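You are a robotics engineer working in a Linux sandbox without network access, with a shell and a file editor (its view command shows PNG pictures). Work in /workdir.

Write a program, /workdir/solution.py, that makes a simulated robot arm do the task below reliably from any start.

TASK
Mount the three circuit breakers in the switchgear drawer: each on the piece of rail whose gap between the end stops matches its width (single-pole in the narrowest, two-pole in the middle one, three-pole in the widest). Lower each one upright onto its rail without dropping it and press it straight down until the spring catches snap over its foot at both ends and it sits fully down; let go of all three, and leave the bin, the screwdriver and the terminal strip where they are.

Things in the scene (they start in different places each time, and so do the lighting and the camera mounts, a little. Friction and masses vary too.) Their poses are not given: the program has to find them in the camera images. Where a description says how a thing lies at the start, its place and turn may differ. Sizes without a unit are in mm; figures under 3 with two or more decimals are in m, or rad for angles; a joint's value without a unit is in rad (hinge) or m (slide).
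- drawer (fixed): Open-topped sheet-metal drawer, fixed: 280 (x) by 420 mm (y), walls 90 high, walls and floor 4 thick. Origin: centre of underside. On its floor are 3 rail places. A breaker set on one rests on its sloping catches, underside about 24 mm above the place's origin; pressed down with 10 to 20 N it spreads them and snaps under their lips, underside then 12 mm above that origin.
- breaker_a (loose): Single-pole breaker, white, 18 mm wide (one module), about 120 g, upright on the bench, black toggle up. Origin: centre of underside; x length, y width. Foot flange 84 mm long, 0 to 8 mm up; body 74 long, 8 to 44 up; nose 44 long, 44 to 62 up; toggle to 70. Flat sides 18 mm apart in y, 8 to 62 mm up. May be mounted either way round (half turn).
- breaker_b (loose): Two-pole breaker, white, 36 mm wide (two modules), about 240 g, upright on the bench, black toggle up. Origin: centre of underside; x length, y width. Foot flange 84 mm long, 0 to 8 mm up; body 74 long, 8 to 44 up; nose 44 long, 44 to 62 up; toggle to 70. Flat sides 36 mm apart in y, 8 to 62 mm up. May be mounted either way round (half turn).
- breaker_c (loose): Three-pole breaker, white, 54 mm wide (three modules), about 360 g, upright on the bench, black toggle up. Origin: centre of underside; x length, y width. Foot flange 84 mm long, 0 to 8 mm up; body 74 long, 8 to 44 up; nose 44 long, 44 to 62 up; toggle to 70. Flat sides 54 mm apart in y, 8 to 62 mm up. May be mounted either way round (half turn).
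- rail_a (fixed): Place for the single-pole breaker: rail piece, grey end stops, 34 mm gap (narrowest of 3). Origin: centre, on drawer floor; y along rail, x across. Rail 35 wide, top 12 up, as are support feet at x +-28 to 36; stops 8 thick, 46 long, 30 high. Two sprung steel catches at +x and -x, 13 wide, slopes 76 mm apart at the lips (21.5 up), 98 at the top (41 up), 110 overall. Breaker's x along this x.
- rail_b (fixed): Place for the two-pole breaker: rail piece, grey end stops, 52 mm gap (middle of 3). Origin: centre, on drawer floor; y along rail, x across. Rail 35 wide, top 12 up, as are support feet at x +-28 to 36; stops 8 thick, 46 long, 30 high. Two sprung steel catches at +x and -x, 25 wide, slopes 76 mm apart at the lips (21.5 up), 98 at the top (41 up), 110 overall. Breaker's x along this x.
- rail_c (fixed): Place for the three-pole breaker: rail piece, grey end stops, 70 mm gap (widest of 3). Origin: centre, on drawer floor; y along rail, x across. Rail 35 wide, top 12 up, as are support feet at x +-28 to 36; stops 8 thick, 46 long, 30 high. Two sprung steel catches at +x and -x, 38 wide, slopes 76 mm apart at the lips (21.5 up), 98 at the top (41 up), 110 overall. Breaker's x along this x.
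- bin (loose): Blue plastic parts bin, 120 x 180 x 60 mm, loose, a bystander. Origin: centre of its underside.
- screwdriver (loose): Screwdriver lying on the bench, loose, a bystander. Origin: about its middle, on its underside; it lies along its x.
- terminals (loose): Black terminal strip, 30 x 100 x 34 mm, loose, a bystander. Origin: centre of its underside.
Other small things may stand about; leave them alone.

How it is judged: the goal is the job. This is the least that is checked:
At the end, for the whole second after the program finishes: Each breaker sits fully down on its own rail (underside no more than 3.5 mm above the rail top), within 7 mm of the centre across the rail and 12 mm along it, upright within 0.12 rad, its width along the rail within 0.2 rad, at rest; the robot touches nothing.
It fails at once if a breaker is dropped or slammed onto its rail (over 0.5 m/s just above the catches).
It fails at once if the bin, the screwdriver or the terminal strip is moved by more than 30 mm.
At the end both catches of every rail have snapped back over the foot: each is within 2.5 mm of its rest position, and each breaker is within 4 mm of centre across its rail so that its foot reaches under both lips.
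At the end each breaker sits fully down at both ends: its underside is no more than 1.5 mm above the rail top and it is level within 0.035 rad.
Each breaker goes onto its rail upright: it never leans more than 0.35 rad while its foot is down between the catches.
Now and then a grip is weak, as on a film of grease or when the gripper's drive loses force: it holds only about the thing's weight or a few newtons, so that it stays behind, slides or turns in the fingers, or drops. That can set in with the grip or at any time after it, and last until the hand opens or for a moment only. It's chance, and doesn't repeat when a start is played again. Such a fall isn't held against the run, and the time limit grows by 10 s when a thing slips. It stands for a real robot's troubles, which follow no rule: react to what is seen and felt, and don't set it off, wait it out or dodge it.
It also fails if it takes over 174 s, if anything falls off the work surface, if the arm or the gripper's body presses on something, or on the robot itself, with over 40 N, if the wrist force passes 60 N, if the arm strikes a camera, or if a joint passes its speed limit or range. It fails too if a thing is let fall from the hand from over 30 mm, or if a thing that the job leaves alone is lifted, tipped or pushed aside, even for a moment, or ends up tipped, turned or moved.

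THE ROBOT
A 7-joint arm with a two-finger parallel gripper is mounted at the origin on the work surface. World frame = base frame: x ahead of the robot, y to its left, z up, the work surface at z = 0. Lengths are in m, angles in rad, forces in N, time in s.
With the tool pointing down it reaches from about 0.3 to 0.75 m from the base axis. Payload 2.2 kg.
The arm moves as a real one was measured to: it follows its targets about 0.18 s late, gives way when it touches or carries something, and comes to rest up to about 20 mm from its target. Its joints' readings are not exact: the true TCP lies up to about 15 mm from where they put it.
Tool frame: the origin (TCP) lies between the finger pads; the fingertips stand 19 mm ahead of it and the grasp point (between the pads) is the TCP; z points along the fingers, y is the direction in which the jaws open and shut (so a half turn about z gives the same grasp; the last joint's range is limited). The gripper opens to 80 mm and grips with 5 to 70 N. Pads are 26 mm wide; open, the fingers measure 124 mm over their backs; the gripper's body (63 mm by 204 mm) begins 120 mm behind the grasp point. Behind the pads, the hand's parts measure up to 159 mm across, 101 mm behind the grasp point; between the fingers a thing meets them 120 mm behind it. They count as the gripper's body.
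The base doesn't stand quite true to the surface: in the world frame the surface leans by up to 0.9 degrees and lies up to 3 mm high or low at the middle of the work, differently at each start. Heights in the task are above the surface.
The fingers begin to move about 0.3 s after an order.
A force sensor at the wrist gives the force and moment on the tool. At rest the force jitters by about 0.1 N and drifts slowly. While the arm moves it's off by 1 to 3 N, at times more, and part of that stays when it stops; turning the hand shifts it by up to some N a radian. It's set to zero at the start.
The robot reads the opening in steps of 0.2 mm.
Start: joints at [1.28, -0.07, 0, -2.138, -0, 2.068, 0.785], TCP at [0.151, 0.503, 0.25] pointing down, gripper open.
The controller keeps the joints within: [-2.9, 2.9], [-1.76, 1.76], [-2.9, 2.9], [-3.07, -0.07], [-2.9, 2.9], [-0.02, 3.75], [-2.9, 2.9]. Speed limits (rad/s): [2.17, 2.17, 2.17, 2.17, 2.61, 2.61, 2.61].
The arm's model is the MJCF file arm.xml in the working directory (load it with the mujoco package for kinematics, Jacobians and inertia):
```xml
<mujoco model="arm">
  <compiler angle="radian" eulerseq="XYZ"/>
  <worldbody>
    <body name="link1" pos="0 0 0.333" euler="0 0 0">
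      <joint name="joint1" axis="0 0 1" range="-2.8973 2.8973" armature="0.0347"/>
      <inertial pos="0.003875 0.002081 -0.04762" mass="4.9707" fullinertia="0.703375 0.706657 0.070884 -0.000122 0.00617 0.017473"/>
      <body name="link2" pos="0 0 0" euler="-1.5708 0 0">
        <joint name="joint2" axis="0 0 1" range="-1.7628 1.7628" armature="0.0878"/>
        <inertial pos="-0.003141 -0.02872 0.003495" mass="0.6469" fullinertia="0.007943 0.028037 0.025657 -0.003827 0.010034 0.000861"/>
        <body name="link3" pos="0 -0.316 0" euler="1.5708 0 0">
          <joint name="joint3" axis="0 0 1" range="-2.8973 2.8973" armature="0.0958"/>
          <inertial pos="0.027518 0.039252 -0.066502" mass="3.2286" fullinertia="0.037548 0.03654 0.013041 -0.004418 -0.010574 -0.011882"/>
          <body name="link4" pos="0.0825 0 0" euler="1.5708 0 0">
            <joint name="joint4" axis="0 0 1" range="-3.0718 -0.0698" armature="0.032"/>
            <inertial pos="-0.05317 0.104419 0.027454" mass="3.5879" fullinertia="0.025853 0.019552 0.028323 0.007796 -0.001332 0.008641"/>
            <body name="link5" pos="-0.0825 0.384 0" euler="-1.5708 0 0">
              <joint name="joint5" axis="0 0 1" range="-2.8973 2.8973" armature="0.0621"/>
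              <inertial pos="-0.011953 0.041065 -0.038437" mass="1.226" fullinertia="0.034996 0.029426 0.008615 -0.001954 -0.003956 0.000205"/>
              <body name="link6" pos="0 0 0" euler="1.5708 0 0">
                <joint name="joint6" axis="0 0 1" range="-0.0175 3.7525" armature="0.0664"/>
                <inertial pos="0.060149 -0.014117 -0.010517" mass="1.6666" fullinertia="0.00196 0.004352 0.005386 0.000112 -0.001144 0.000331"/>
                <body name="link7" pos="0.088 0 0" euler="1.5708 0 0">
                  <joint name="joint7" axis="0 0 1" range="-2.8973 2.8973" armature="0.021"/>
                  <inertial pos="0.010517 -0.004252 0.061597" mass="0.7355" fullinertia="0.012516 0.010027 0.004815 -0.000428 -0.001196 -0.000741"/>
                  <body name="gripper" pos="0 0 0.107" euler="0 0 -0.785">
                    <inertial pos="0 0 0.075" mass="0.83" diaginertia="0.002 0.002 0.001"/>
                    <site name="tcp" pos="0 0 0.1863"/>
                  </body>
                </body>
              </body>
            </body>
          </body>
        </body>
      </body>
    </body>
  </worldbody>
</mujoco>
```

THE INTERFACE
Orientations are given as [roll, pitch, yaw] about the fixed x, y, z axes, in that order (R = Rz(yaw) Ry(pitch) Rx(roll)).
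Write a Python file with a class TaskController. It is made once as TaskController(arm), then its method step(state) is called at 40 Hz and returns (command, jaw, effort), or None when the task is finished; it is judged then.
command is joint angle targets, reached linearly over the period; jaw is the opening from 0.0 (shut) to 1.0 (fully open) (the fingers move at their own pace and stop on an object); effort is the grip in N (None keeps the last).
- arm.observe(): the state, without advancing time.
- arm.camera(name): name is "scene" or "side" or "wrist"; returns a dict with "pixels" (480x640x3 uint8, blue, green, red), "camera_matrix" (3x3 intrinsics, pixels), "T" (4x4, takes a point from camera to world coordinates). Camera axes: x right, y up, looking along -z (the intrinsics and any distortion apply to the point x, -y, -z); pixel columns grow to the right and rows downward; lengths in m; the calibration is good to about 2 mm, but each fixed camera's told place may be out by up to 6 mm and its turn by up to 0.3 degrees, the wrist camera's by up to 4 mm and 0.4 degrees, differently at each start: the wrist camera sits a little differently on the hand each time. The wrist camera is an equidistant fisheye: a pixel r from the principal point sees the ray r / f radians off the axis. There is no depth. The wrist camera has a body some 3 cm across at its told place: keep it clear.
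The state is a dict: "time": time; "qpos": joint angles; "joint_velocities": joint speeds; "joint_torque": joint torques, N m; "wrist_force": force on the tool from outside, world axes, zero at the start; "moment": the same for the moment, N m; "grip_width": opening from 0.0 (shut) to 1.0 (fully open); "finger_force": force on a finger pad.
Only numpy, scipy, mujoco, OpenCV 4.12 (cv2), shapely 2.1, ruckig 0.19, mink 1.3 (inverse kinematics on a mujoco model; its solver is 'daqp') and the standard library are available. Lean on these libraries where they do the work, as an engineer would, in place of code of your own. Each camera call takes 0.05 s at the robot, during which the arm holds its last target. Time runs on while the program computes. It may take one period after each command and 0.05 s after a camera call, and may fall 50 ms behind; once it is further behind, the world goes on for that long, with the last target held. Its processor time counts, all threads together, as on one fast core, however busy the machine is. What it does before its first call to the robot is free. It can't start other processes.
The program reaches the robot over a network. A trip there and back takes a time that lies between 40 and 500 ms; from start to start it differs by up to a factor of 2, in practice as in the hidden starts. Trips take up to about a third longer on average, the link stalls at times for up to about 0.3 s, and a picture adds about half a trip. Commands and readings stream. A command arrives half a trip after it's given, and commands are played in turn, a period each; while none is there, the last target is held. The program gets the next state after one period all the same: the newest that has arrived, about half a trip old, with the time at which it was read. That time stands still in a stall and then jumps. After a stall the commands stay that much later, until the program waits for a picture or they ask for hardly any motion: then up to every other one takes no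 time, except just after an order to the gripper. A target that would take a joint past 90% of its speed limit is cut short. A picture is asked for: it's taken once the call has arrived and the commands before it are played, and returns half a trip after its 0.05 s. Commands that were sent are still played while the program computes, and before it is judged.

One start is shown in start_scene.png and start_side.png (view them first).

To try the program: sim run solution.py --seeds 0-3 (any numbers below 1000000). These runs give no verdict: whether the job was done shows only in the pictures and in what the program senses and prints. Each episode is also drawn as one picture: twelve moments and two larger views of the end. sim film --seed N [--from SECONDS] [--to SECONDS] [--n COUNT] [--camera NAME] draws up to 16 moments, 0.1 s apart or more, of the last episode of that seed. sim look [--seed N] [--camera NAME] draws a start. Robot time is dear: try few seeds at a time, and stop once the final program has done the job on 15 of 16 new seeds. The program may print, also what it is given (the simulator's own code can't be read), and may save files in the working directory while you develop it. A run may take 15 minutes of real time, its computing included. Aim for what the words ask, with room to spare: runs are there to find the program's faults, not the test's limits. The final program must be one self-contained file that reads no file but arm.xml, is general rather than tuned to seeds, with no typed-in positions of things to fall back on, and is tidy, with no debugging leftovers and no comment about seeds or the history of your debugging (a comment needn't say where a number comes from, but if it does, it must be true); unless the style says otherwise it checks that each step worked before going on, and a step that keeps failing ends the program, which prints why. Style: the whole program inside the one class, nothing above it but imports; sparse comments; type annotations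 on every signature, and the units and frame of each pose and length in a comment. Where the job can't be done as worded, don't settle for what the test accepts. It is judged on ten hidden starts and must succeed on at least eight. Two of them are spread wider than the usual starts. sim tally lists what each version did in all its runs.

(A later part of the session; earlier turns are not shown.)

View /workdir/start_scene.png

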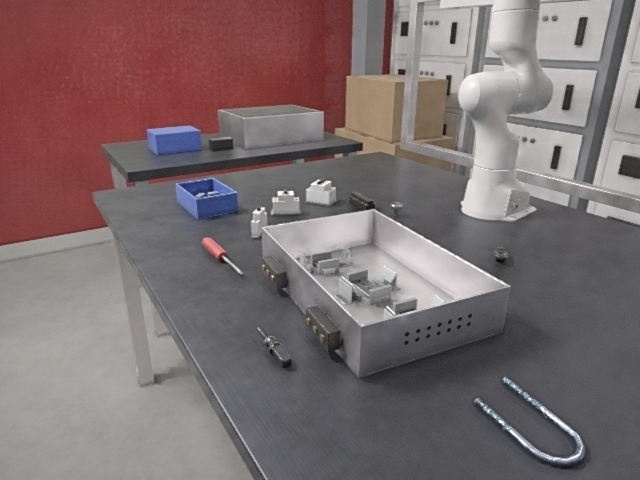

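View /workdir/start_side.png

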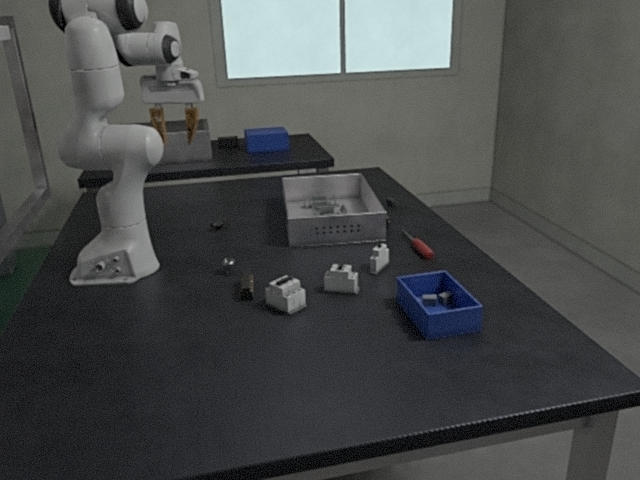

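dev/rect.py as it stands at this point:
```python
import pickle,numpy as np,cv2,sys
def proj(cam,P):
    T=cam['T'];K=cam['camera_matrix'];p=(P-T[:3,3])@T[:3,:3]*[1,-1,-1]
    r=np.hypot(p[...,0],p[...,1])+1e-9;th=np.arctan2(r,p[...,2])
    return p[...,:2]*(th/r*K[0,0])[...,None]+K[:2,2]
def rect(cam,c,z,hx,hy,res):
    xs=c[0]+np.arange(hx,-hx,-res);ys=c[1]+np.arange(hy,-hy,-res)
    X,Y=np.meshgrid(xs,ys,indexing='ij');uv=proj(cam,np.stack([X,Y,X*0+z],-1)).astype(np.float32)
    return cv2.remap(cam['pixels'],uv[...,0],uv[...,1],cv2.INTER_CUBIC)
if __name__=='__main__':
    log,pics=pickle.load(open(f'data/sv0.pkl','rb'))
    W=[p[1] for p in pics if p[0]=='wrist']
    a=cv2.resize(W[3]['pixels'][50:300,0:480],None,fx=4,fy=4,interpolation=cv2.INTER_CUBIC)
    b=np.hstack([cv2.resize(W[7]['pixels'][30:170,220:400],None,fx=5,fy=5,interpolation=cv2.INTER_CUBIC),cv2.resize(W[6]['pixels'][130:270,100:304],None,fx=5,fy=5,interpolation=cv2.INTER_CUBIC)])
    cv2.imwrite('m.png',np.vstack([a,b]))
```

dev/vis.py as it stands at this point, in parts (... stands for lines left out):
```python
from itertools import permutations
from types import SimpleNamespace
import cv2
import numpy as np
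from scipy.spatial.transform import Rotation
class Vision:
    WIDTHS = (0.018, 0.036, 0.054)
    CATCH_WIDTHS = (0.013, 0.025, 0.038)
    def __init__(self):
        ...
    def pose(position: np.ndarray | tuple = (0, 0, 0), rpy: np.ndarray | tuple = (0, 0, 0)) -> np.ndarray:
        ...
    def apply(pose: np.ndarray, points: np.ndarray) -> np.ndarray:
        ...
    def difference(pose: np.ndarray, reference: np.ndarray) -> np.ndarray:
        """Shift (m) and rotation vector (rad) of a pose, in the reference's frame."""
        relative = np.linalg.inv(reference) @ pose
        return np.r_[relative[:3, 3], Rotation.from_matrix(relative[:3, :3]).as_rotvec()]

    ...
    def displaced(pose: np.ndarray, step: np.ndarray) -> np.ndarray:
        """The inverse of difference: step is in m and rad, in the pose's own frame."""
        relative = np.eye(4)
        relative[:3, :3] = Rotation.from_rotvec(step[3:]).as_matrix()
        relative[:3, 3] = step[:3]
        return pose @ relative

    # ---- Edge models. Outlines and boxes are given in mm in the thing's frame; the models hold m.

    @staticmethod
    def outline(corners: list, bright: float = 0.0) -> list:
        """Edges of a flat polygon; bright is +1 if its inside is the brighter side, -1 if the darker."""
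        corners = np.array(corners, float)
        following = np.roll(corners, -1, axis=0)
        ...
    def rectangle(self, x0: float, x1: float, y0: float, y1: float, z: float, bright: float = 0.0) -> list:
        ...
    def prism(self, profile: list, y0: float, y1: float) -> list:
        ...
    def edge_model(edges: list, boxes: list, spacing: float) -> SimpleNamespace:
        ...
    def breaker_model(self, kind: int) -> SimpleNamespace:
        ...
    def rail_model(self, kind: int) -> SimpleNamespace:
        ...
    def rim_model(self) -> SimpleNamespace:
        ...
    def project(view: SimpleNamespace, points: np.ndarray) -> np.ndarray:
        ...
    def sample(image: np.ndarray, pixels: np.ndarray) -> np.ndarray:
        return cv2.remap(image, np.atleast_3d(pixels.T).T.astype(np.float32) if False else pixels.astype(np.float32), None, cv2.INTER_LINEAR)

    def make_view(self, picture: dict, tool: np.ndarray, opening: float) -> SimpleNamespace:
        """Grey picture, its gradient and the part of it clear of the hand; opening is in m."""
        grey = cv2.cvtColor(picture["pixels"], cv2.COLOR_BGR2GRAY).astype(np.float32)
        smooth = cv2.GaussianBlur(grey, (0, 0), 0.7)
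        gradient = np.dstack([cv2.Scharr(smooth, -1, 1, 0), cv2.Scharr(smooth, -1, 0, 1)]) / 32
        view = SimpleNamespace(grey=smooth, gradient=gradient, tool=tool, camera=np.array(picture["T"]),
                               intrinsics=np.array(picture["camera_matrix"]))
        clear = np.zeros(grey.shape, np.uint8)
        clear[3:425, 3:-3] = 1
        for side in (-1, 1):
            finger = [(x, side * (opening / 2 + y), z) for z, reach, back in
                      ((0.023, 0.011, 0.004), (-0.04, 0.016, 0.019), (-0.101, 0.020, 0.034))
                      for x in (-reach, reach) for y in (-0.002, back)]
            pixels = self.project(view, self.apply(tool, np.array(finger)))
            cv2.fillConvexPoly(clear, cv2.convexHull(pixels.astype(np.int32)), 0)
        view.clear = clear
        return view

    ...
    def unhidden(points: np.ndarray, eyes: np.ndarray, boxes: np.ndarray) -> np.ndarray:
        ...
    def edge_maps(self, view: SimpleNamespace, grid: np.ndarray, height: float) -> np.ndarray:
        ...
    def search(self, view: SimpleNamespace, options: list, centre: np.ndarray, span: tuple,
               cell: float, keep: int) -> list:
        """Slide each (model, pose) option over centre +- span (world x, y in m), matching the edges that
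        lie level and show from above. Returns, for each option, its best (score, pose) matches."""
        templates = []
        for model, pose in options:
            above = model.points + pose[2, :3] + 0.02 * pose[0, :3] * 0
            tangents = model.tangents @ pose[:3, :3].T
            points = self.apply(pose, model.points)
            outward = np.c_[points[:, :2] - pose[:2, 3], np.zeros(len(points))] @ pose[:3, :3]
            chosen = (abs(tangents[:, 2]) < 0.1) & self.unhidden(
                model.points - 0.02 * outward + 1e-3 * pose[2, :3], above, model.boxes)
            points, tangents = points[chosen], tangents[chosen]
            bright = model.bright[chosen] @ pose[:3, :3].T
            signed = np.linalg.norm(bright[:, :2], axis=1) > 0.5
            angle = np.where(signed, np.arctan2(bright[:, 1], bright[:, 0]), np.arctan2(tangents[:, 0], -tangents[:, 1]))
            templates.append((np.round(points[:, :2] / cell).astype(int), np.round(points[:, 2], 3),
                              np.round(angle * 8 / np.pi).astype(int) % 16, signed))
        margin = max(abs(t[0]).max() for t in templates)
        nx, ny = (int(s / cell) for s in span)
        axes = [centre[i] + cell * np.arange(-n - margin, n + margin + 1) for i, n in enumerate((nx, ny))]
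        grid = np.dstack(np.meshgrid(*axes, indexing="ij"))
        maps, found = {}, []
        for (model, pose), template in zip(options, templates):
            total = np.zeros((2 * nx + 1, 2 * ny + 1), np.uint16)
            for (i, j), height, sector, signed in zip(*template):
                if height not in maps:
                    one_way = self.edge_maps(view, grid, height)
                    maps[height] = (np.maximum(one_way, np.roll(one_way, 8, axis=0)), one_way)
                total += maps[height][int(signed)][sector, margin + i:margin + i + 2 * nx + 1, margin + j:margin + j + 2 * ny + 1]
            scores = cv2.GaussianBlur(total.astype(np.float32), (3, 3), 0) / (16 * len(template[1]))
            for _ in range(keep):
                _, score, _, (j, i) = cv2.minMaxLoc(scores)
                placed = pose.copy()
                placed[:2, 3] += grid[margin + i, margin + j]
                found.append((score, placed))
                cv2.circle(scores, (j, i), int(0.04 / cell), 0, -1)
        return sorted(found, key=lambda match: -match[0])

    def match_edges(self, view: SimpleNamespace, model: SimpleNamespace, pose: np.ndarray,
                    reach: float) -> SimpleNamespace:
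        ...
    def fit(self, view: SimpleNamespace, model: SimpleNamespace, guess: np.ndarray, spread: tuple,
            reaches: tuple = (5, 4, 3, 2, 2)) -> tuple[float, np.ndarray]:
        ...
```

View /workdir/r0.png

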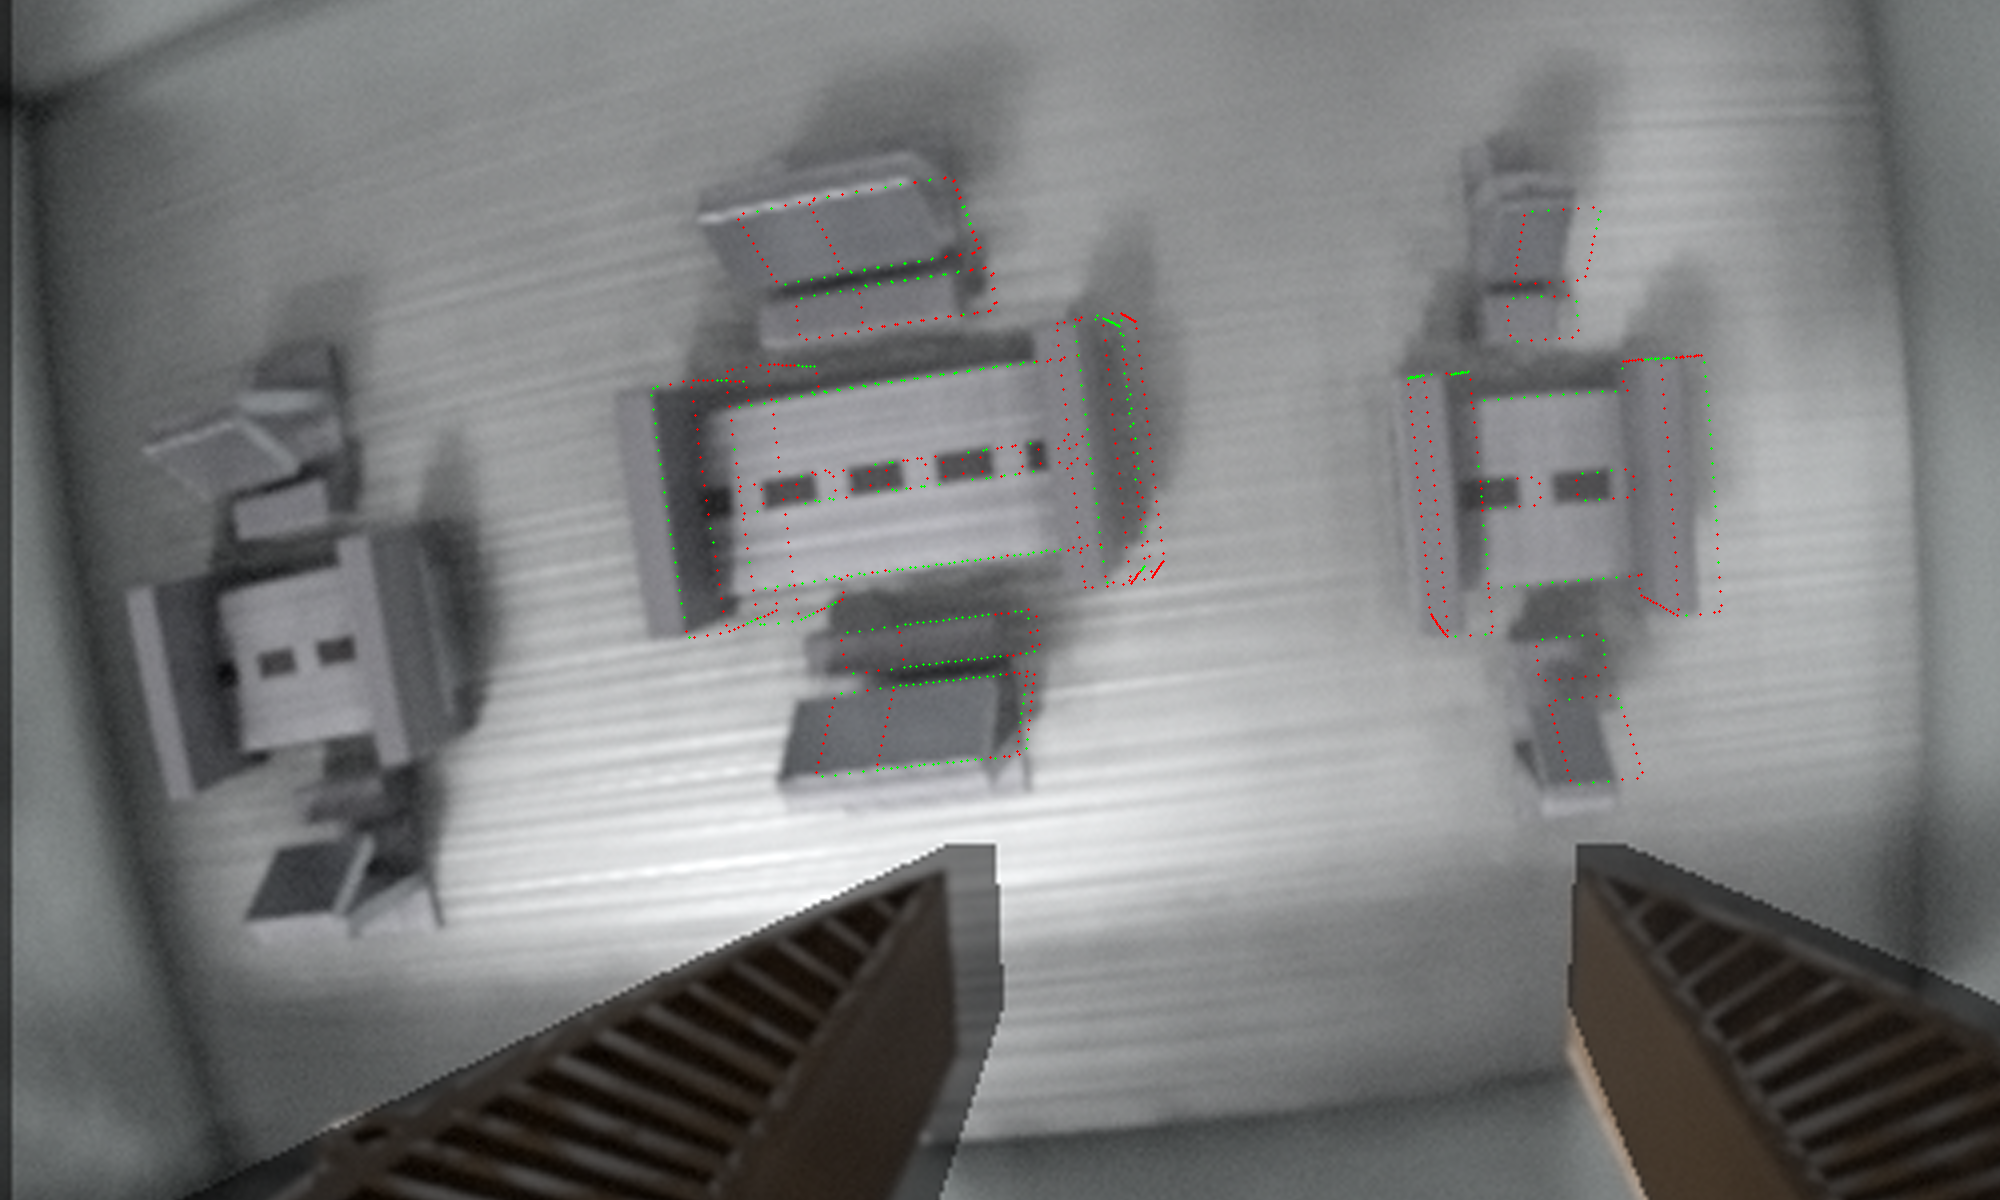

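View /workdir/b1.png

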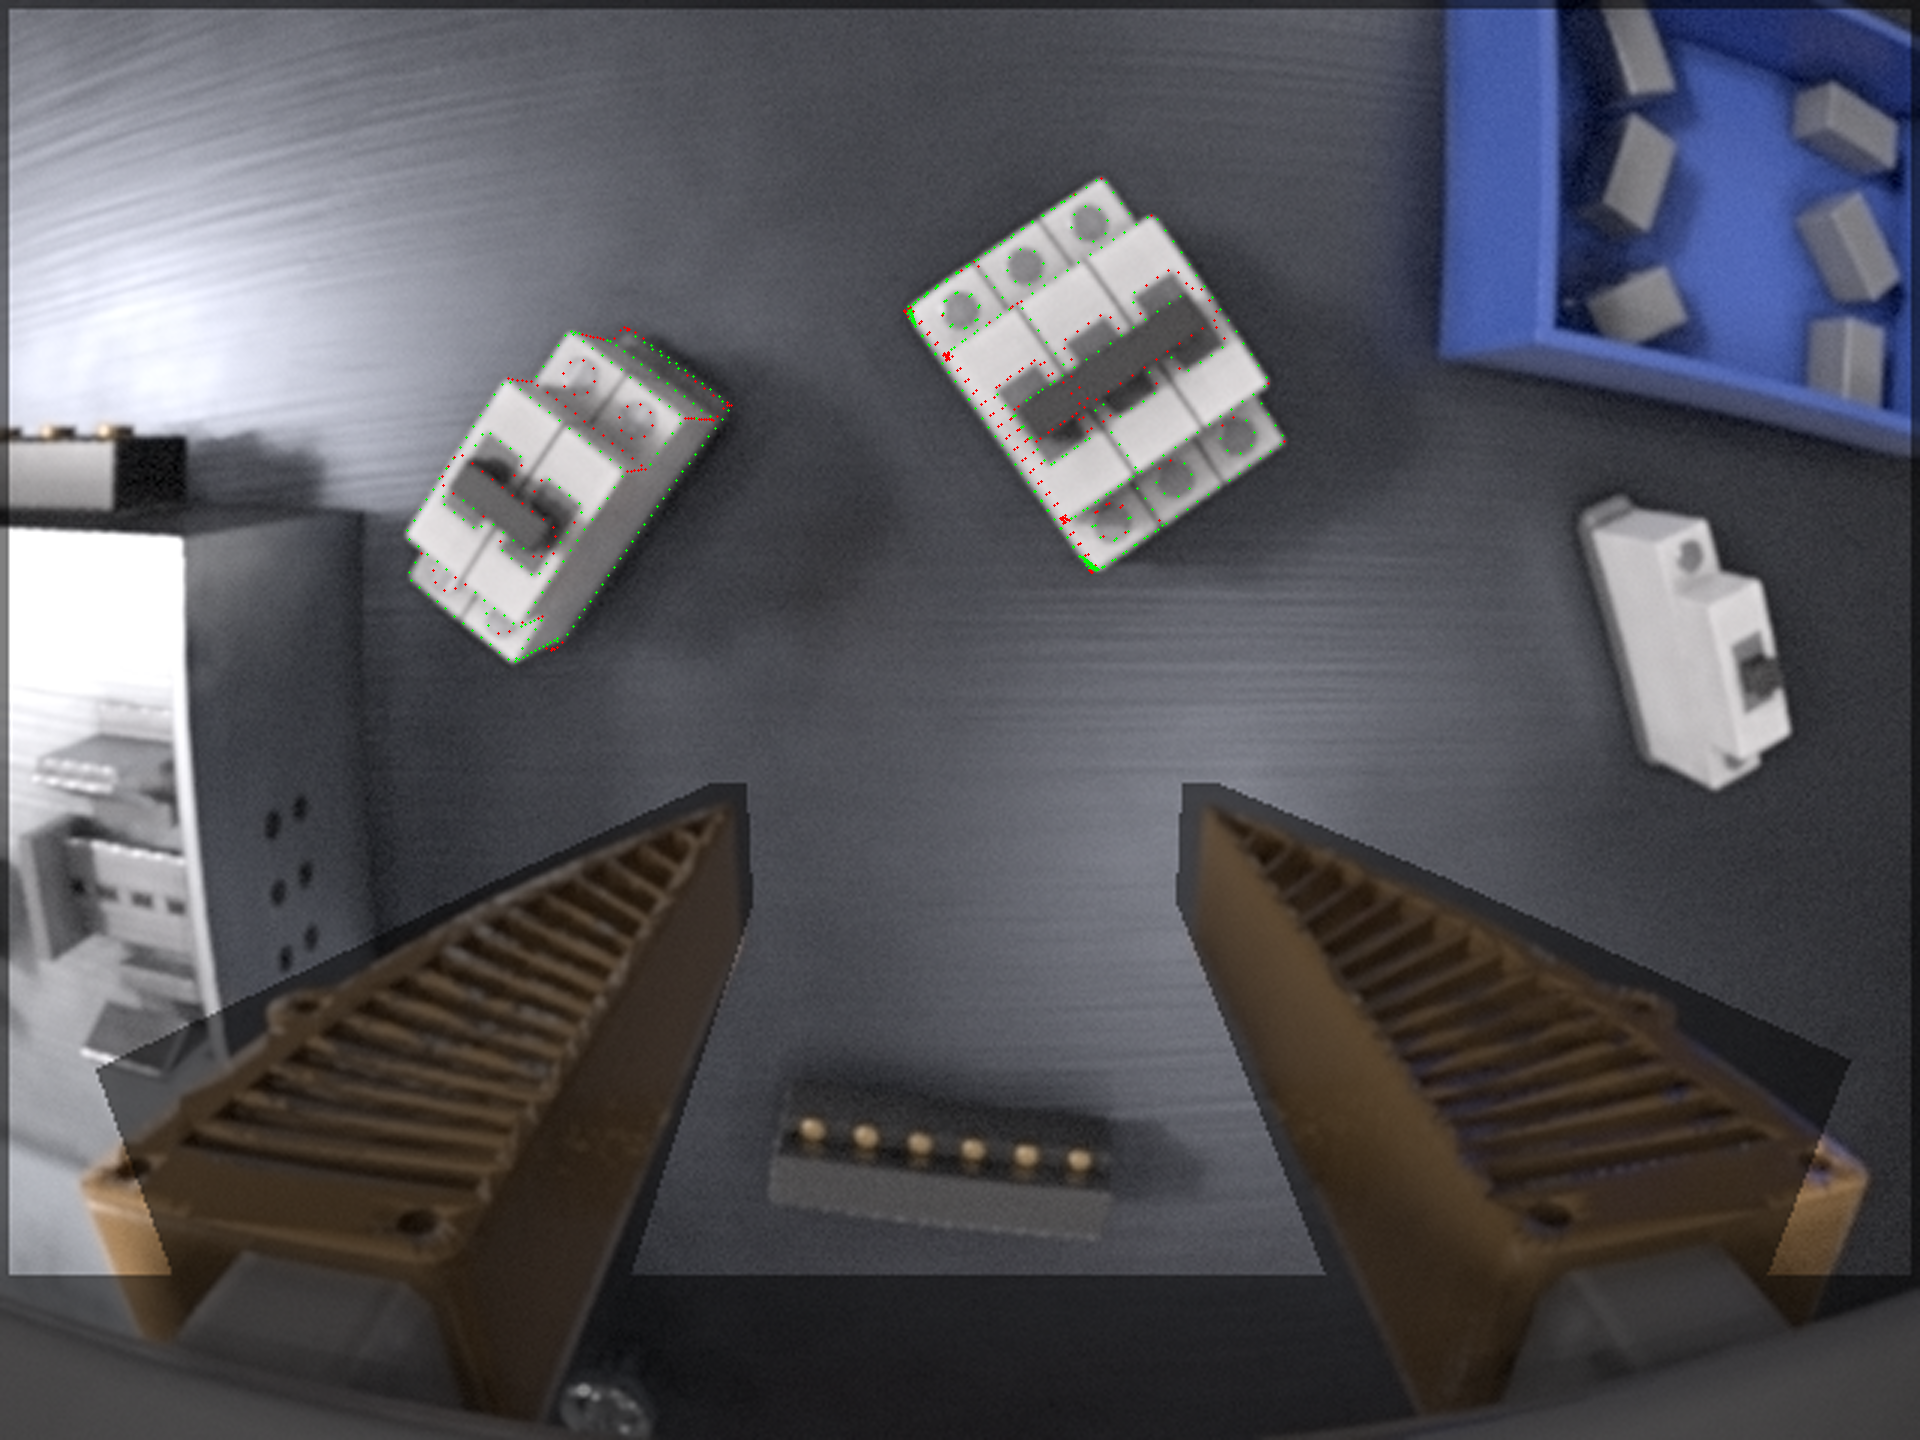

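```bash
cd /workdir; python - <<'EOF'
import pickle,numpy as np
log,pics=pickle.load(open('data/sv0.pkl','rb'))
print([(round(l[0]['time'],2),l[2],round(l[0]['grip_width'],2),l[0]['finger_force']) for l in log[-152:-100:2]])
import mink,inspect,ruckig
print(inspect.signature(mink.solve_ik),inspect.signature(mink.FrameTask),inspect.signature(mink.PostureTask))
EOF
cat > solution.py <<'EOF'
from collections.abc import Generator
from itertools import permutations
from types import SimpleNamespace

import cv2
import mink
import mujoco
import numpy as np
import ruckig
from scipy.spatial.transform import Rotation


class TaskController:
    """Finds the rails and the breakers with the wrist camera and snaps each breaker onto its rail.

    A pose is a 4x4 matrix (m) from a thing's own frame to the world as the joint readings give it,
    unless a comment names another frame. Kinds 0, 1, 2 are the one-, two- and three-pole sizes.
    """

    class Failure(Exception):
        pass

    PERIOD = 0.025  # s
    NAMES = ("single-pole", "two-pole", "three-pole")
    WIDTHS = (0.018, 0.036, 0.054)  # m, breaker y
    MASSES = (0.12, 0.24, 0.36)  # kg
    CATCH_WIDTHS = (0.013, 0.025, 0.038)  # m, rail y
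    FULL_OPENING = 0.08  # m
    FINGER_ROOM = 0.022  # m, opening beyond a breaker's width
    GRIP_FORCE = 60.0  # N
    GRASP_HEIGHT = 0.047  # m, TCP above a breaker's underside
    SEAT_HEIGHT = 0.012  # m, underside of a mounted breaker above its rail's origin
    HOVER_HEIGHT = 0.13  # m, TCP above the bench: the fingertips clear everything
    CARRY_HEIGHT = 0.17  # m, TCP above the bench: a held breaker clears the drawer's walls
    DOWN = np.diag([1.0, -1.0, -1.0, 1.0])  # tool pointing down, in the frame of an upright thing

    # The arm's servo, fitted to recorded motion: springs and dampers at the joints and at the flange.
    JOINT_STIFFNESS = np.array([40, 30, 50, 25, 35, 25, 10.0])  # N m / rad
    JOINT_DAMPING = np.array([4, 6, 5, 5, 3, 2, 1.0])  # N m s / rad
    FLANGE_STIFFNESS = np.repeat([400, 15.0], 3)  # N / m, N m / rad
    FLANGE_DAMPING = np.repeat([37, 2.0], 3)  # N s / m, N m s / rad
    JOINT_FRICTION = np.array([0.81, 1.25, 0.75, 1.07, 0.85, 0.59, 0.51])  # N m
    TORQUE_BIAS = np.array([-0.65, -0.75, -0.1, 1.25, 0.05, 0.09, -0.02])  # N m
    GRAVITY_SHORTFALL = np.array([0, 0.033, 0, 0, 0, 0, 0])  # share of each joint's gravity torque

    def __init__(self, arm: object) -> None:
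        cv2.setNumThreads(1)
        self.arm = arm
        self.model = mujoco.MjModel.from_xml_path("arm.xml")
        self.data = mujoco.MjData(self.model)
        self.configuration = mink.Configuration(self.model)
        self.tool_task = mink.FrameTask("tcp", "site", position_cost=1.0, orientation_cost=0.3)
        self.elbow_task = mink.PostureTask(self.model, cost=[0, 0, 0.003, 0, 0, 0, 0], gain=0.05)
        self.elbow_task.set_target(np.zeros(7))
        self.limits = [mink.ConfigurationLimit(self.model, min_distance_from_limits=0.08)]
        self.breaker_models = [self.breaker_model(kind) for kind in range(3)]
        self.rail_models = [self.rail_model(kind) for kind in range(3)]
        self.drawer_model = self.rim_model()

        self.state: dict = {}
        self.joints = np.zeros(7)  # rad, where the arm is meant to be
        self.command = np.zeros(7)  # rad, the target that puts it there
        self.heading = np.zeros(7)  # each joint's last direction of travel, -1 to 1
        self.trim = np.zeros(7)  # N m
        self.lift = 0.0  # N, upward force that the TCP is to exert
        self.opening = self.FULL_OPENING  # m
        self.mount = np.eye(4)  # camera pose in the tool frame
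        self.drawer = np.eye(4)
        self.rails: list[np.ndarray] = []
        self.mounted: set[int] = set()
        self.job = self.run()

    def step(self, state: dict) -> tuple[np.ndarray, float, float] | None:
        self.state = state
        try:
            next(self.job)
        except StopIteration:
            return None
        except self.Failure as failure:
            print(f"Stopped: {failure}")
            return None
        return self.command, self.opening / self.FULL_OPENING, self.GRIP_FORCE

    def report(self, text: str) -> None:
        print(f"{self.state['time']:6.1f} s  {text}")

    # ---- The job

    def run(self) -> Generator:
        self.joints = np.array(self.state["qpos"])
        self.command = self.joints.copy()
        camera = self.arm.camera("wrist")["T"]
        self.mount = np.linalg.inv(self.tool_pose(self.joints)) @ camera
        yield from self.find_drawer()
        yield from self.find_rails()
        sightings = []
        for _ in range(12):
            if not sightings:
                sightings = yield from self.find_breakers()
            yield from self.mount_breaker(*sightings.pop(0))
            if len(self.mounted) == 3:
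                yield from self.wait(0.3)
                self.report("all three breakers are mounted")
                return
        raise self.Failure("mounting keeps failing")

    def survey_poses(self) -> list[np.ndarray]:
        """Tool poses whose views together cover the arm's reach, the nearest to the hand first."""
        here = self.tool_pose(self.joints)[:3, 3]
        poses = [self.pose(rpy=(0, 0, bearing)) @ self.pose((0.46, 0, 0.40), (0, -0.08, 0)) @ self.DOWN
                 for bearing in (0.4, -0.4, -1.1, 1.1)]
        return poses

    def find_drawer(self) -> Generator:
        options = [(self.drawer_model, self.pose(rpy=(0, 0, yaw))) for yaw in np.radians(np.arange(-90, 90, 2))]
        for tool in self.survey_poses():
            yield from self.move(tool)
            view = yield from self.look()
            _, guess = self.search(view, options, view.camera[:2, 3], (0.3, 0.3), 0.004, 1)[0]
            score, drawer = self.fit(view, self.drawer_model, guess, (0.02, 0.02, 0.02, 0.02, 0.02, 0.05),
                                     (8, 6, 4, 3, 2, 2))
            if score > 0.4:
                self.drawer = drawer
                return
        raise self.Failure("the drawer is nowhere to be seen")

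    def find_rails(self) -> Generator:
        for _ in range(2):
            yield from self.move(self.drawer @ self.pose((-0.04, 0, 0.29)) @ self.DOWN)
            view = yield from self.look()
            _, self.drawer = self.fit(view, self.drawer_model, self.drawer, (0.02, 0.02, 0.02, 0.02, 0.02, 0.05),
                                      (10, 8, 6, 4, 3, 2, 2))
            floor = self.drawer @ self.pose((0, 0, 0.004))
            options = [(model, self.level(floor, turn)) for model in self.rail_models
                       for turn in np.arange(-0.2, 0.21, 0.1)]
            places = []
            for _, place in self.search(view, options, floor[:2, 3], (0.14, 0.19), 0.0015, 5):
                inside = (abs(self.difference(place, floor)[:2]) < (0.085, 0.175)).all()
                if inside and all(abs(self.difference(place, other)[1]) > 0.075 for other in places):
                    places.append(place)
            fits = []
            for place in sorted(places[:3], key=lambda pose: -pose[1, 3]):
                place = self.on_bench(place)
                yield from self.move(self.above(place, self.HOVER_HEIGHT))
                view = yield from self.look()
                fits.append([self.locate(view, model, place, 0.024) for model in self.rail_models])
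            if len(fits) == 3:
                order = max(permutations(range(3)), key=lambda o: sum(fits[o[k]][k][0] for k in range(3)))
                scores, rails = zip(*(fits[order[kind]][kind] for kind in range(3)))
                self.report(f"rails found, match {np.round(scores, 2)}")
                if min(scores) > 0.33:
                    self.rails = list(rails)
                    return
        raise self.Failure("the three rails can't be made out")

    def find_breakers(self) -> Generator:
        """Returns a list of (kind, pose) for the breakers that are still to be mounted."""
        here = self.tool_pose(self.joints)[:2, 3]
        for tool in self.survey_poses()[1:] + self.survey_poses()[:1]:
            yield from self.move(tool)
            view = yield from self.look()
            sightings = []
            for kind in sorted(set(range(3)) - self.mounted, reverse=True):
                model = self.breaker_models[kind]
                options = [(model, self.level(self.drawer, turn)) for turn in np.arange(24) * np.pi / 24]
                matches = [pose for _, pose in self.search(view, options, view.camera[:2, 3], (0.26, 0.3), 0.002, 4)
                           if all(np.linalg.norm(pose[:2, 3] - other[:2, 3]) > 0.06 for _, other in sightings)
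                           and not self.in_drawer(pose)]
                fits = [self.fit(view, model, self.on_bench(pose), (0.01, 0.01, 0.005, 0.005, 0.005, 0.1)) for pose in matches[:5]]
                score, pose = max(fits, key=lambda fit: fit[0], default=(0, None))
                self.report(f"{self.NAMES[kind]} seen, match {score:.2f}")
                if score > 0.4:
                    sightings.append((kind, pose))
            if sightings:
                return sorted(sightings, key=lambda seen: np.linalg.norm(seen[1][:2, 3] - self.drawer[:2, 3]))
        raise self.Failure("a breaker is nowhere to be seen")

    def mount_breaker(self, kind: int, breaker: np.ndarray) -> Generator:
        model, rail = self.breaker_models[kind], self.rails[kind]
        self.opening = min(self.WIDTHS[kind] + self.FINGER_ROOM, self.FULL_OPENING)
        breaker = self.facing_out(self.on_bench(breaker))
        yield from self.move(self.above(breaker, self.HOVER_HEIGHT))
        view = yield from self.look()
        score, breaker = self.locate(view, model, breaker, 0.024)
        yield from self.move(self.above(breaker, self.HOVER_HEIGHT - 0.01), 0.1)
        yield from self.move(self.above(breaker, self.GRASP_HEIGHT), 0.15)
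        view = yield from self.look()
        score, breaker = self.locate(view, model, breaker, 0.012)
        self.report(f"at grasp {score:.2f} {self.difference(view.tool, self.above(breaker, self.GRASP_HEIGHT)).round(4)}")
        yield from self.grip(self.WIDTHS[kind])
        held = np.linalg.inv(view.tool) @ breaker
        yield from self.set_lift(9.81 * self.MASSES[kind], 0.1)
        yield from self.move(self.above(breaker, self.GRASP_HEIGHT + 0.018), 0.1)
        view = yield from self.look()
        score, seen = self.locate(view, model, view.tool @ held, 0.012)
        held = np.linalg.inv(view.tool) @ seen
        self.report(f"in hand {score:.2f} {self.difference(view.tool, self.above(seen, self.GRASP_HEIGHT)).round(4)}")
        yield from self.move(self.above(breaker, self.CARRY_HEIGHT))
        yield from self.move(self.above(rail, self.CARRY_HEIGHT))
        yield from self.move(rail @ self.pose((0, 0, 0.065)) @ np.linalg.inv(held))
        view = yield from self.look()
        score, seen = self.locate(view, model, view.tool @ held, 0.012)
        held = np.linalg.inv(view.tool) @ seen
        self.report(f"in hand {score:.2f} {self.difference(view.tool, self.above(seen, self.GRASP_HEIGHT)).round(4)} {self.difference(seen, rail).round(4)}")
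        yield from self.move(rail @ self.pose((0, 0, 0.044)) @ np.linalg.inv(held), 0.1)
        view = yield from self.look()
        yield from self.press(rail @ self.pose((0, 0, self.SEAT_HEIGHT)) @ np.linalg.inv(held))
        yield from self.release(self.WIDTHS[kind])
        yield from self.move(self.above(rail, self.HOVER_HEIGHT), 0.15)
        view = yield from self.look()
        score, seen = self.locate(view, model, rail @ self.pose((0, 0, self.SEAT_HEIGHT)), 0.012)
        self.report(f"seated {score:.2f} {self.difference(seen, rail).round(4)}")
        self.mounted.add(kind)
        yield from self.move(self.above(rail, self.HOVER_HEIGHT + 0.01))

    def press(self, seated: np.ndarray) -> Generator:
        """Lower the hand towards the tool pose at which the breaker is seated, and push it home."""
        rest = self.state["wrist_force"][2]
        yield from self.move(seated, 0.04)
        while self.lift > -34:
            height = self.tool_pose(self.state["qpos"])[2, 3] - seated[2, 3]
            force = self.state["wrist_force"][2] - rest
            if height < -0.007 or (height < 0.004 and force > 20):
                break
            self.lift -= 10 * self.PERIOD
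            yield from self.wait(self.PERIOD)
        yield from self.look(trim=False)
        self.report(f"pressed {self.difference(self.tool_pose(self.state['qpos']), seated).round(4)} {self.state['wrist_force'].round(1)} {self.lift:.1f}")
        yield from self.set_lift(0.0, 0.4, np.array(self.state["qpos"]))

    def grip(self, width: float) -> Generator:
        """Close the fingers; returns whether they hold something of this width (m)."""
        self.opening = 0.0
        steady = 0
        for _ in range(round(3 / self.PERIOD)):
            yield from self.wait(self.PERIOD)
            steady = steady + 1 if self.gap() < width + 0.003 else 0
            if steady * self.PERIOD > 0.2:
                break
        return abs(self.gap() - width) < 0.004

    def release(self, width: float) -> Generator:
        self.opening = min(width + self.FINGER_ROOM, self.FULL_OPENING)
        for _ in range(round(3 / self.PERIOD)):
            yield from self.wait(self.PERIOD)
            if self.gap() > width + 0.006:
                return
        raise self.Failure("the fingers don't open")

    def gap(self) -> float:
        """Measured opening of the fingers, in m."""
        return self.state["grip_width"] * self.FULL_OPENING

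    # ---- Motion

    def tool_pose(self, joints: np.ndarray) -> np.ndarray:
        self.data.qpos[:] = joints
        mujoco.mj_kinematics(self.model, self.data)
        pose = np.eye(4)
        pose[:3, :3], pose[:3, 3] = self.data.site_xmat[0].reshape(3, 3), self.data.site_xpos[0]
        return pose

    def solve(self, tool: np.ndarray, joints: np.ndarray) -> np.ndarray:
        """Joint angles (rad) for a tool pose close to that of the given ones."""
        self.configuration.update(joints)
        self.tool_task.set_target(mink.SE3.from_matrix(tool))
        for _ in range(2):
            change = mink.solve_ik(self.configuration, [self.tool_task, self.elbow_task], 1.0, "daqp",
                                   damping=1e-6, limits=self.limits)
            self.configuration.integrate_inplace(change, 1.0)
        return self.configuration.q

    def servo(self, joints: np.ndarray) -> SimpleNamespace:
        """The servo's stiffness and damping, and the steady torque it must give, at these joint angles."""
        self.data.qpos[:] = joints
        mujoco.mj_forward(self.model, self.data)
        flange, tcp = np.zeros((6, 7)), np.zeros((3, 7))
        mujoco.mj_jacBody(self.model, self.data, flange[:3], flange[3:], self.model.body("gripper").id)
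        mujoco.mj_jacSite(self.model, self.data, tcp, None, 0)
        return SimpleNamespace(
            stiffness=np.diag(self.JOINT_STIFFNESS) + flange.T * self.FLANGE_STIFFNESS @ flange,
            damping=np.diag(self.JOINT_DAMPING) + flange.T * self.FLANGE_DAMPING @ flange,
            torque=self.TORQUE_BIAS + self.GRAVITY_SHORTFALL * self.data.qfrc_bias + self.trim + tcp[2] * self.lift)

    def drive(self, joints: np.ndarray, speed: np.ndarray, acceleration: np.ndarray) -> None:
        """Lead the target by as much as makes the servo overcome friction, damping, inertia and load."""
        self.heading = np.clip(self.heading + np.clip(speed * self.PERIOD / 4e-4, -0.5, 0.5), -1, 1)
        self.joints = joints
        servo, inertial = self.servo(joints), np.zeros(7)
        mujoco.mj_mulM(self.model, self.data, inertial, acceleration)
        torque = servo.torque + self.JOINT_FRICTION * self.heading + servo.damping @ speed + inertial
        self.command = joints + np.linalg.solve(servo.stiffness, torque)

    def wait(self, seconds: float) -> Generator:
        for _ in range(round(seconds / self.PERIOD)):
            self.drive(self.joints, np.zeros(7), np.zeros(7))
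            yield

    def set_lift(self, force: float, seconds: float, joints: np.ndarray | None = None) -> Generator:
        """Blend to a new upward force (N) and, if given, to new joint angles (rad)."""
        count = round(seconds / self.PERIOD)
        path = np.linspace(self.joints, self.joints if joints is None else joints, count + 1)
        for self.lift, self.joints in zip(np.linspace(self.lift, force, count + 1)[1:], path[1:]):
            yield from self.wait(self.PERIOD)

    def move(self, goal: np.ndarray, speed: float = 0.35) -> Generator:
        """Take the tool in a straight line to a pose, at up to speed (m/s)."""
        start = self.tool_pose(self.joints)
        change = self.difference(goal, start)
        # Turning one radian takes as long as travelling 0.28 m.
        length = max(np.linalg.norm(change[:3]), 0.28 * np.linalg.norm(change[3:]), 1e-4)
        request, profile = ruckig.InputParameter(1), ruckig.Trajectory(1)
        request.current_position, request.target_position = [0.0], [length]
        request.max_velocity, request.max_acceleration, request.max_jerk = [speed], [0.8], [3.0]
        ruckig.Ruckig(1).calculate(request, profile)
        path = [self.joints, self.joints]
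        for time in np.arange(self.PERIOD, profile.duration + 2 * self.PERIOD, self.PERIOD):
            share = profile.at_time(min(time, profile.duration))[0][0] / length
            path.append(self.solve(self.displaced(start, share * change), path[-1]))
            before, now, after = path[-3:]
            self.drive(now, (after - before) / (2 * self.PERIOD), (after - 2 * now + before) / self.PERIOD ** 2)
            yield
        if np.linalg.norm(self.tool_pose(self.joints)[:3, 3] - goal[:3, 3]) > 0.005:
            raise self.Failure(f"the point {goal[:3, 3].round(2)} is out of reach")

    def look(self, trim: bool = True) -> Generator:
        """Come to rest and take a picture; this also brings the state up to date with the commands."""
        yield from self.wait(0.15)
        picture = self.arm.camera("wrist")
        self.state = self.arm.observe()
        return self.make_view(picture, picture["T"] @ np.linalg.inv(self.mount), self.gap())

    # ---- Geometry

    @staticmethod
    def pose(position: np.ndarray | tuple = (0, 0, 0), rpy: np.ndarray | tuple = (0, 0, 0)) -> np.ndarray:
        matrix = np.eye(4)
        matrix[:3, :3], matrix[:3, 3] = Rotation.from_euler("xyz", rpy).as_matrix(), position
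        return matrix

    @staticmethod
    def apply(pose: np.ndarray, points: np.ndarray) -> np.ndarray:
        return points @ pose[:3, :3].T + pose[:3, 3]

    @staticmethod
    def difference(pose: np.ndarray, reference: np.ndarray) -> np.ndarray:
        """Shift (m) and rotation vector (rad) of a pose, in the reference's frame."""
        relative = np.linalg.inv(reference) @ pose
        return np.r_[relative[:3, 3], Rotation.from_matrix(relative[:3, :3]).as_rotvec()]

    @staticmethod
    def displaced(pose: np.ndarray, change: np.ndarray) -> np.ndarray:
        """The inverse of difference: change is in m and rad, in the pose's own frame."""
        relative = np.eye(4)
        relative[:3, :3], relative[:3, 3] = Rotation.from_rotvec(change[3:]).as_matrix(), change[:3]
        return pose @ relative

    @staticmethod
    def yaw(pose: np.ndarray) -> float:
        return float(np.arctan2(pose[1, 0], pose[0, 0]))

    def level(self, pose: np.ndarray, turn: float) -> np.ndarray:
        """An upright pose on the world's z axis, with this pose's height and its yaw plus turn (rad)."""
        return self.pose((0, 0, pose[2, 3]), (0, 0, self.yaw(pose) + turn))

    def on_bench(self, pose: np.ndarray) -> np.ndarray:
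        """The same place and yaw, leaning as the bench does."""
        leaning = self.drawer @ self.pose(rpy=(0, 0, self.yaw(pose) - self.yaw(self.drawer)))
        leaning[:3, 3] = pose[:3, 3]
        return leaning

    def facing_out(self, pose: np.ndarray) -> np.ndarray:
        """Of a symmetric thing's two poses, the one whose x axis points away from the robot."""
        return pose if pose[:2, 0] @ pose[:2, 3] > 0 else pose @ self.pose(rpy=(0, 0, np.pi))

    def above(self, pose: np.ndarray, height: float) -> np.ndarray:
        """Tool pose pointing down at a thing, with the TCP at a height (m) over its origin."""
        return pose @ self.pose((0, 0, height)) @ self.DOWN

    def in_drawer(self, pose: np.ndarray) -> bool:
        return bool((abs(self.difference(pose, self.drawer)[:2]) < (0.14, 0.21)).all())

EOF
python - <<'EOF'
s=open('dev/vis.py').read()
s=s[s.index('    # ---- Edge models'):]
s=s.replace('np.atleast_3d(pixels.T).T.astype(np.float32) if False else ','').replace(' + 0.02 * pose[0, :3] * 0','')
s=s.replace('((0.023, 0.011, 0.004), (-0.04, 0.016, 0.019), (-0.101, 0.020, 0.034))','((0.023, 0.011, 0.004), (-0.04, 0.016, 0.019), (-0.101, 0.020, 0.034), (-0.12, 0.016, 0.034))')
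s+='''
    def locate(self, view: SimpleNamespace, model: SimpleNamespace, guess: np.ndarray,
               span: float) -> tuple[float, np.ndarray]:
        """Find a thing that stands within span (m) of the guess. Returns the match and the pose."""
        options = [(model, self.level(guess, turn)) for turn in (-0.08, 0, 0.08)]
        _, found = self.search(view, options, guess[:2, 3], (span, span), 0.001, 1)[0]
        start = guess @ self.pose(rpy=(0, 0, self.yaw(found) - self.yaw(guess)))
        start[:3, 3] = found[:3, 3]
        return self.fit(view, model, start, (0.005, 0.005, 0.005, 0.003, 0.003, 0.05))
'''
open('solution.py','a').write(s)
EOF
cat > dev/wrap.txt <<'EOF'

import pickle as _pk, os as _os
_Base = TaskController
class TaskController(_Base):
    def __init__(s, arm):
        super().__init__(arm); s._log=[]; s._views=[]; s._fits=[]; s._text=[]
    def make_view(s, picture, tool, opening):
        v=super().make_view(picture,tool,opening); v.index=len(s._views)
        s._views.append(dict(picture=picture,tool=tool,opening=opening,state=s.state,joints=s.joints.copy())); return v
    def fit(s, view, model, *a, **k):
        r=super().fit(view,model,*a,**k)
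        name=[n for n,m in zip(['A','B','C','ra','rb','rc','D'],s.breaker_models+s.rail_models+[s.drawer_model]) if m is model]
        s._fits.append((view.index,name[0] if name else '?',a[0],r[0],r[1])); return r
    def report(s,t):
        s._text.append((s.state['time'],len(s._views)-1,t)); super().report(f'[{len(s._views)-1}] '+t)
    def _save(s):
        n=len(_os.listdir('data')); _pk.dump(dict(log=s._log,views=s._views,fits=s._fits,text=s._text,drawer=s.drawer,rails=s.rails),open(f'data/r{n}.pkl','wb')); print('saved',n)
    def step(s, st):
        try: r=super().step(st)
        except Exception:
            import traceback; print(traceback.format_exc()); r=None
        if r is None: s._save()
        else:
            s._log.append((st,s.joints.copy(),s.command.copy(),s.opening,s.lift))
            if len(s._log)%400==0: _pk.dump(dict(log=s._log,views=s._views,fits=s._fits,text=s._text,drawer=s.drawer,rails=s.rails),open('dev/last.pkl','wb')) if False else None
        return r
EOF
cat > dev/go.sh <<'EOF'
cd /workdir; cat solution.py dev/wrap.txt $2 > dev/logged.py; sim run dev/logged.py --seeds $1
EOF
bash dev/go.sh 1
```

```text
[(29.35, 1.0, 1.0, 0.0), (29.4, 0.6, 1.0, 0.0), (30.48, 0.6, 1.0, 0.0), (30.53, 0.6, 1.0, 0.0), (30.58, 0.6, 1.0, 0.0), (30.63, 0.6, 1.0, 0.0), (30.68, 0.6, 1.0, 0.0), (30.73, 0.6, 1.0, 0.0), (30.78, 0.6, 1.0, 0.0), (30.83, 0.6, 1.0, 0.0), (30.88, 0.6, 1.0, 0.0), (30.93, 0.6, 1.0, 0.0), (30.98, 0.6, 0.97, 0.0), (31.03, 0.6, 0.92, 0.0), (31.08, 0.6, 0.87, 0.0), (31.13, 0.6, 0.81, 0.0), (31.18, 0.6, 0.74, 0.0), (31.23, 0.6, 0.68, 0.0), (31.28, 0.6, 0.63, 0.0), (31.33, 0.6, 0.61, 0.0), (31.38, 0.6, 0.6, 0.0), (31.43, 0.6, 0.6, 0.0), (31.48, 0.6, 0.6, 0.0), (31.53, 0.6, 0.6, 0.0), (31.58, 0.6, 0.6, 0.0), (31.63, 0.6, 0.6, 0.0)]
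(configuration: mink.configuration.Configuration, tasks: Sequence[mink.tasks.task.BaseTask], dt: float, solver: str, damping: float = 1e-12, safety_break: bool = False, limits: Optional[Sequence[mink.limits.limit.Limit]] = None, constraints: Optional[Sequence[mink.tasks.task.Task]] = None, **kwargs) -> numpy.ndarray (frame_name: 'str | int', frame_type: 'str', position_cost: 'npt.ArrayLike', orientation_cost: 'npt.ArrayLike', gain: 'float' = 1.0, lm_damping: 'float' = 0.0) (model: 'mujoco.MjModel', cost: 'npt.ArrayLike', gain: 'float' = 1.0, lm_damping: 'float' = 0.0)
seed 1: ran (71.01 s, 1.17 s of it while the program computed)
  peaks (forces smoothed over 0.04 s; joint_speed as a share of its limit): {'wrist_N': 18.64, 'joint_speed': 0.54}
  printed:
      10.2 s  [4] rails found, match [0.48 0.51 0.49]
      12.8 s  [5] three-pole seen, match 0.48
      12.8 s  [5] two-pole seen, match 0.54
      12.8 s  [5] single-pole seen, match 0.55
      17.6 s  [7] at grasp 0.51 [ 0.0022  0.0008 -0.0005 -0.0015  0.0007  0.0044]
      19.8 s  [8] in hand 0.51 [ 0.0018  0.0029  0.0001 -0.001   0.0006  0.0026]
      24.4 s  [9] in hand 0.43 [ 0.0023  0.0033 -0.0006 -0.0008 -0.0025 -0.0045] [-0.0002 -0.0003  0.0622 -0.0016 -0.0016 -0.0071]
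      29.5 s  [11] pressed [-0.0019  0.0013  0.0038 -0.0024 -0.0036  0.0012] [-2.7 -0.5 18.8] -20.2
      32.0 s  [12] seated 0.49 [-0.0005 -0.0027  0.013   0.0004  0.0001  0.0043]
      37.0 s  [14] at grasp 0.53 [ 0.0017  0.0018 -0.0018  0.001   0.0033  0.0014]
      39.1 s  [15] in hand 0.50 [ 0.0016  0.0032 -0.0018  0.0007  0.0055  0.0024]
      43.9 s  [16] in hand 0.46 [ 0.0014  0.0031 -0.0015  0.0008  0.0066  0.0027] [ 0.0007 -0.0009  0.0642 -0.0018  0.001   0.    ]
      47.4 s  [18] pressed [-0.0012  0.0019  0.0009 -0.0037 -0.0021 -0.0001] [-3.6 -0.6  5.9] -5.6
      49.9 s  [19] seated 0.43 [ 0.0001 -0.0037  0.0115  0.0001  0.0004  0.0032]
      55.7 s  [21] at grasp 0.52 [ 0.0022  0.0009 -0.0008 -0.0015  0.0004  0.0043]
      57.9 s  [22] in hand 0.54 [ 0.0022  0.0037 -0.0008 -0.0007  0.0002 -0.0242]
      62.8 s  [23] in hand 0.44 [ 0.0028  0.004  -0.0018 -0.0007 -0.0003 -0.0237] [ 0.0004 -0.0001  0.0644 -0.0003 -0.0017  0.0003]
      66.2 s  [25] pressed [-0.0008  0.0008 -0.0012 -0.0009  0.0005  0.0009] [-3.3  0.2  8.1] -6.3
      68.7 s  [26] seated 0.53 [ 0.     -0.0034  0.0124  0.0003  0.0009  0.0288]
      69.5 s  [26] all three breakers are mounted
    saved 4
seed 1 drawn, picture: /workdir/pics/film_4_1.png
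1 run
```

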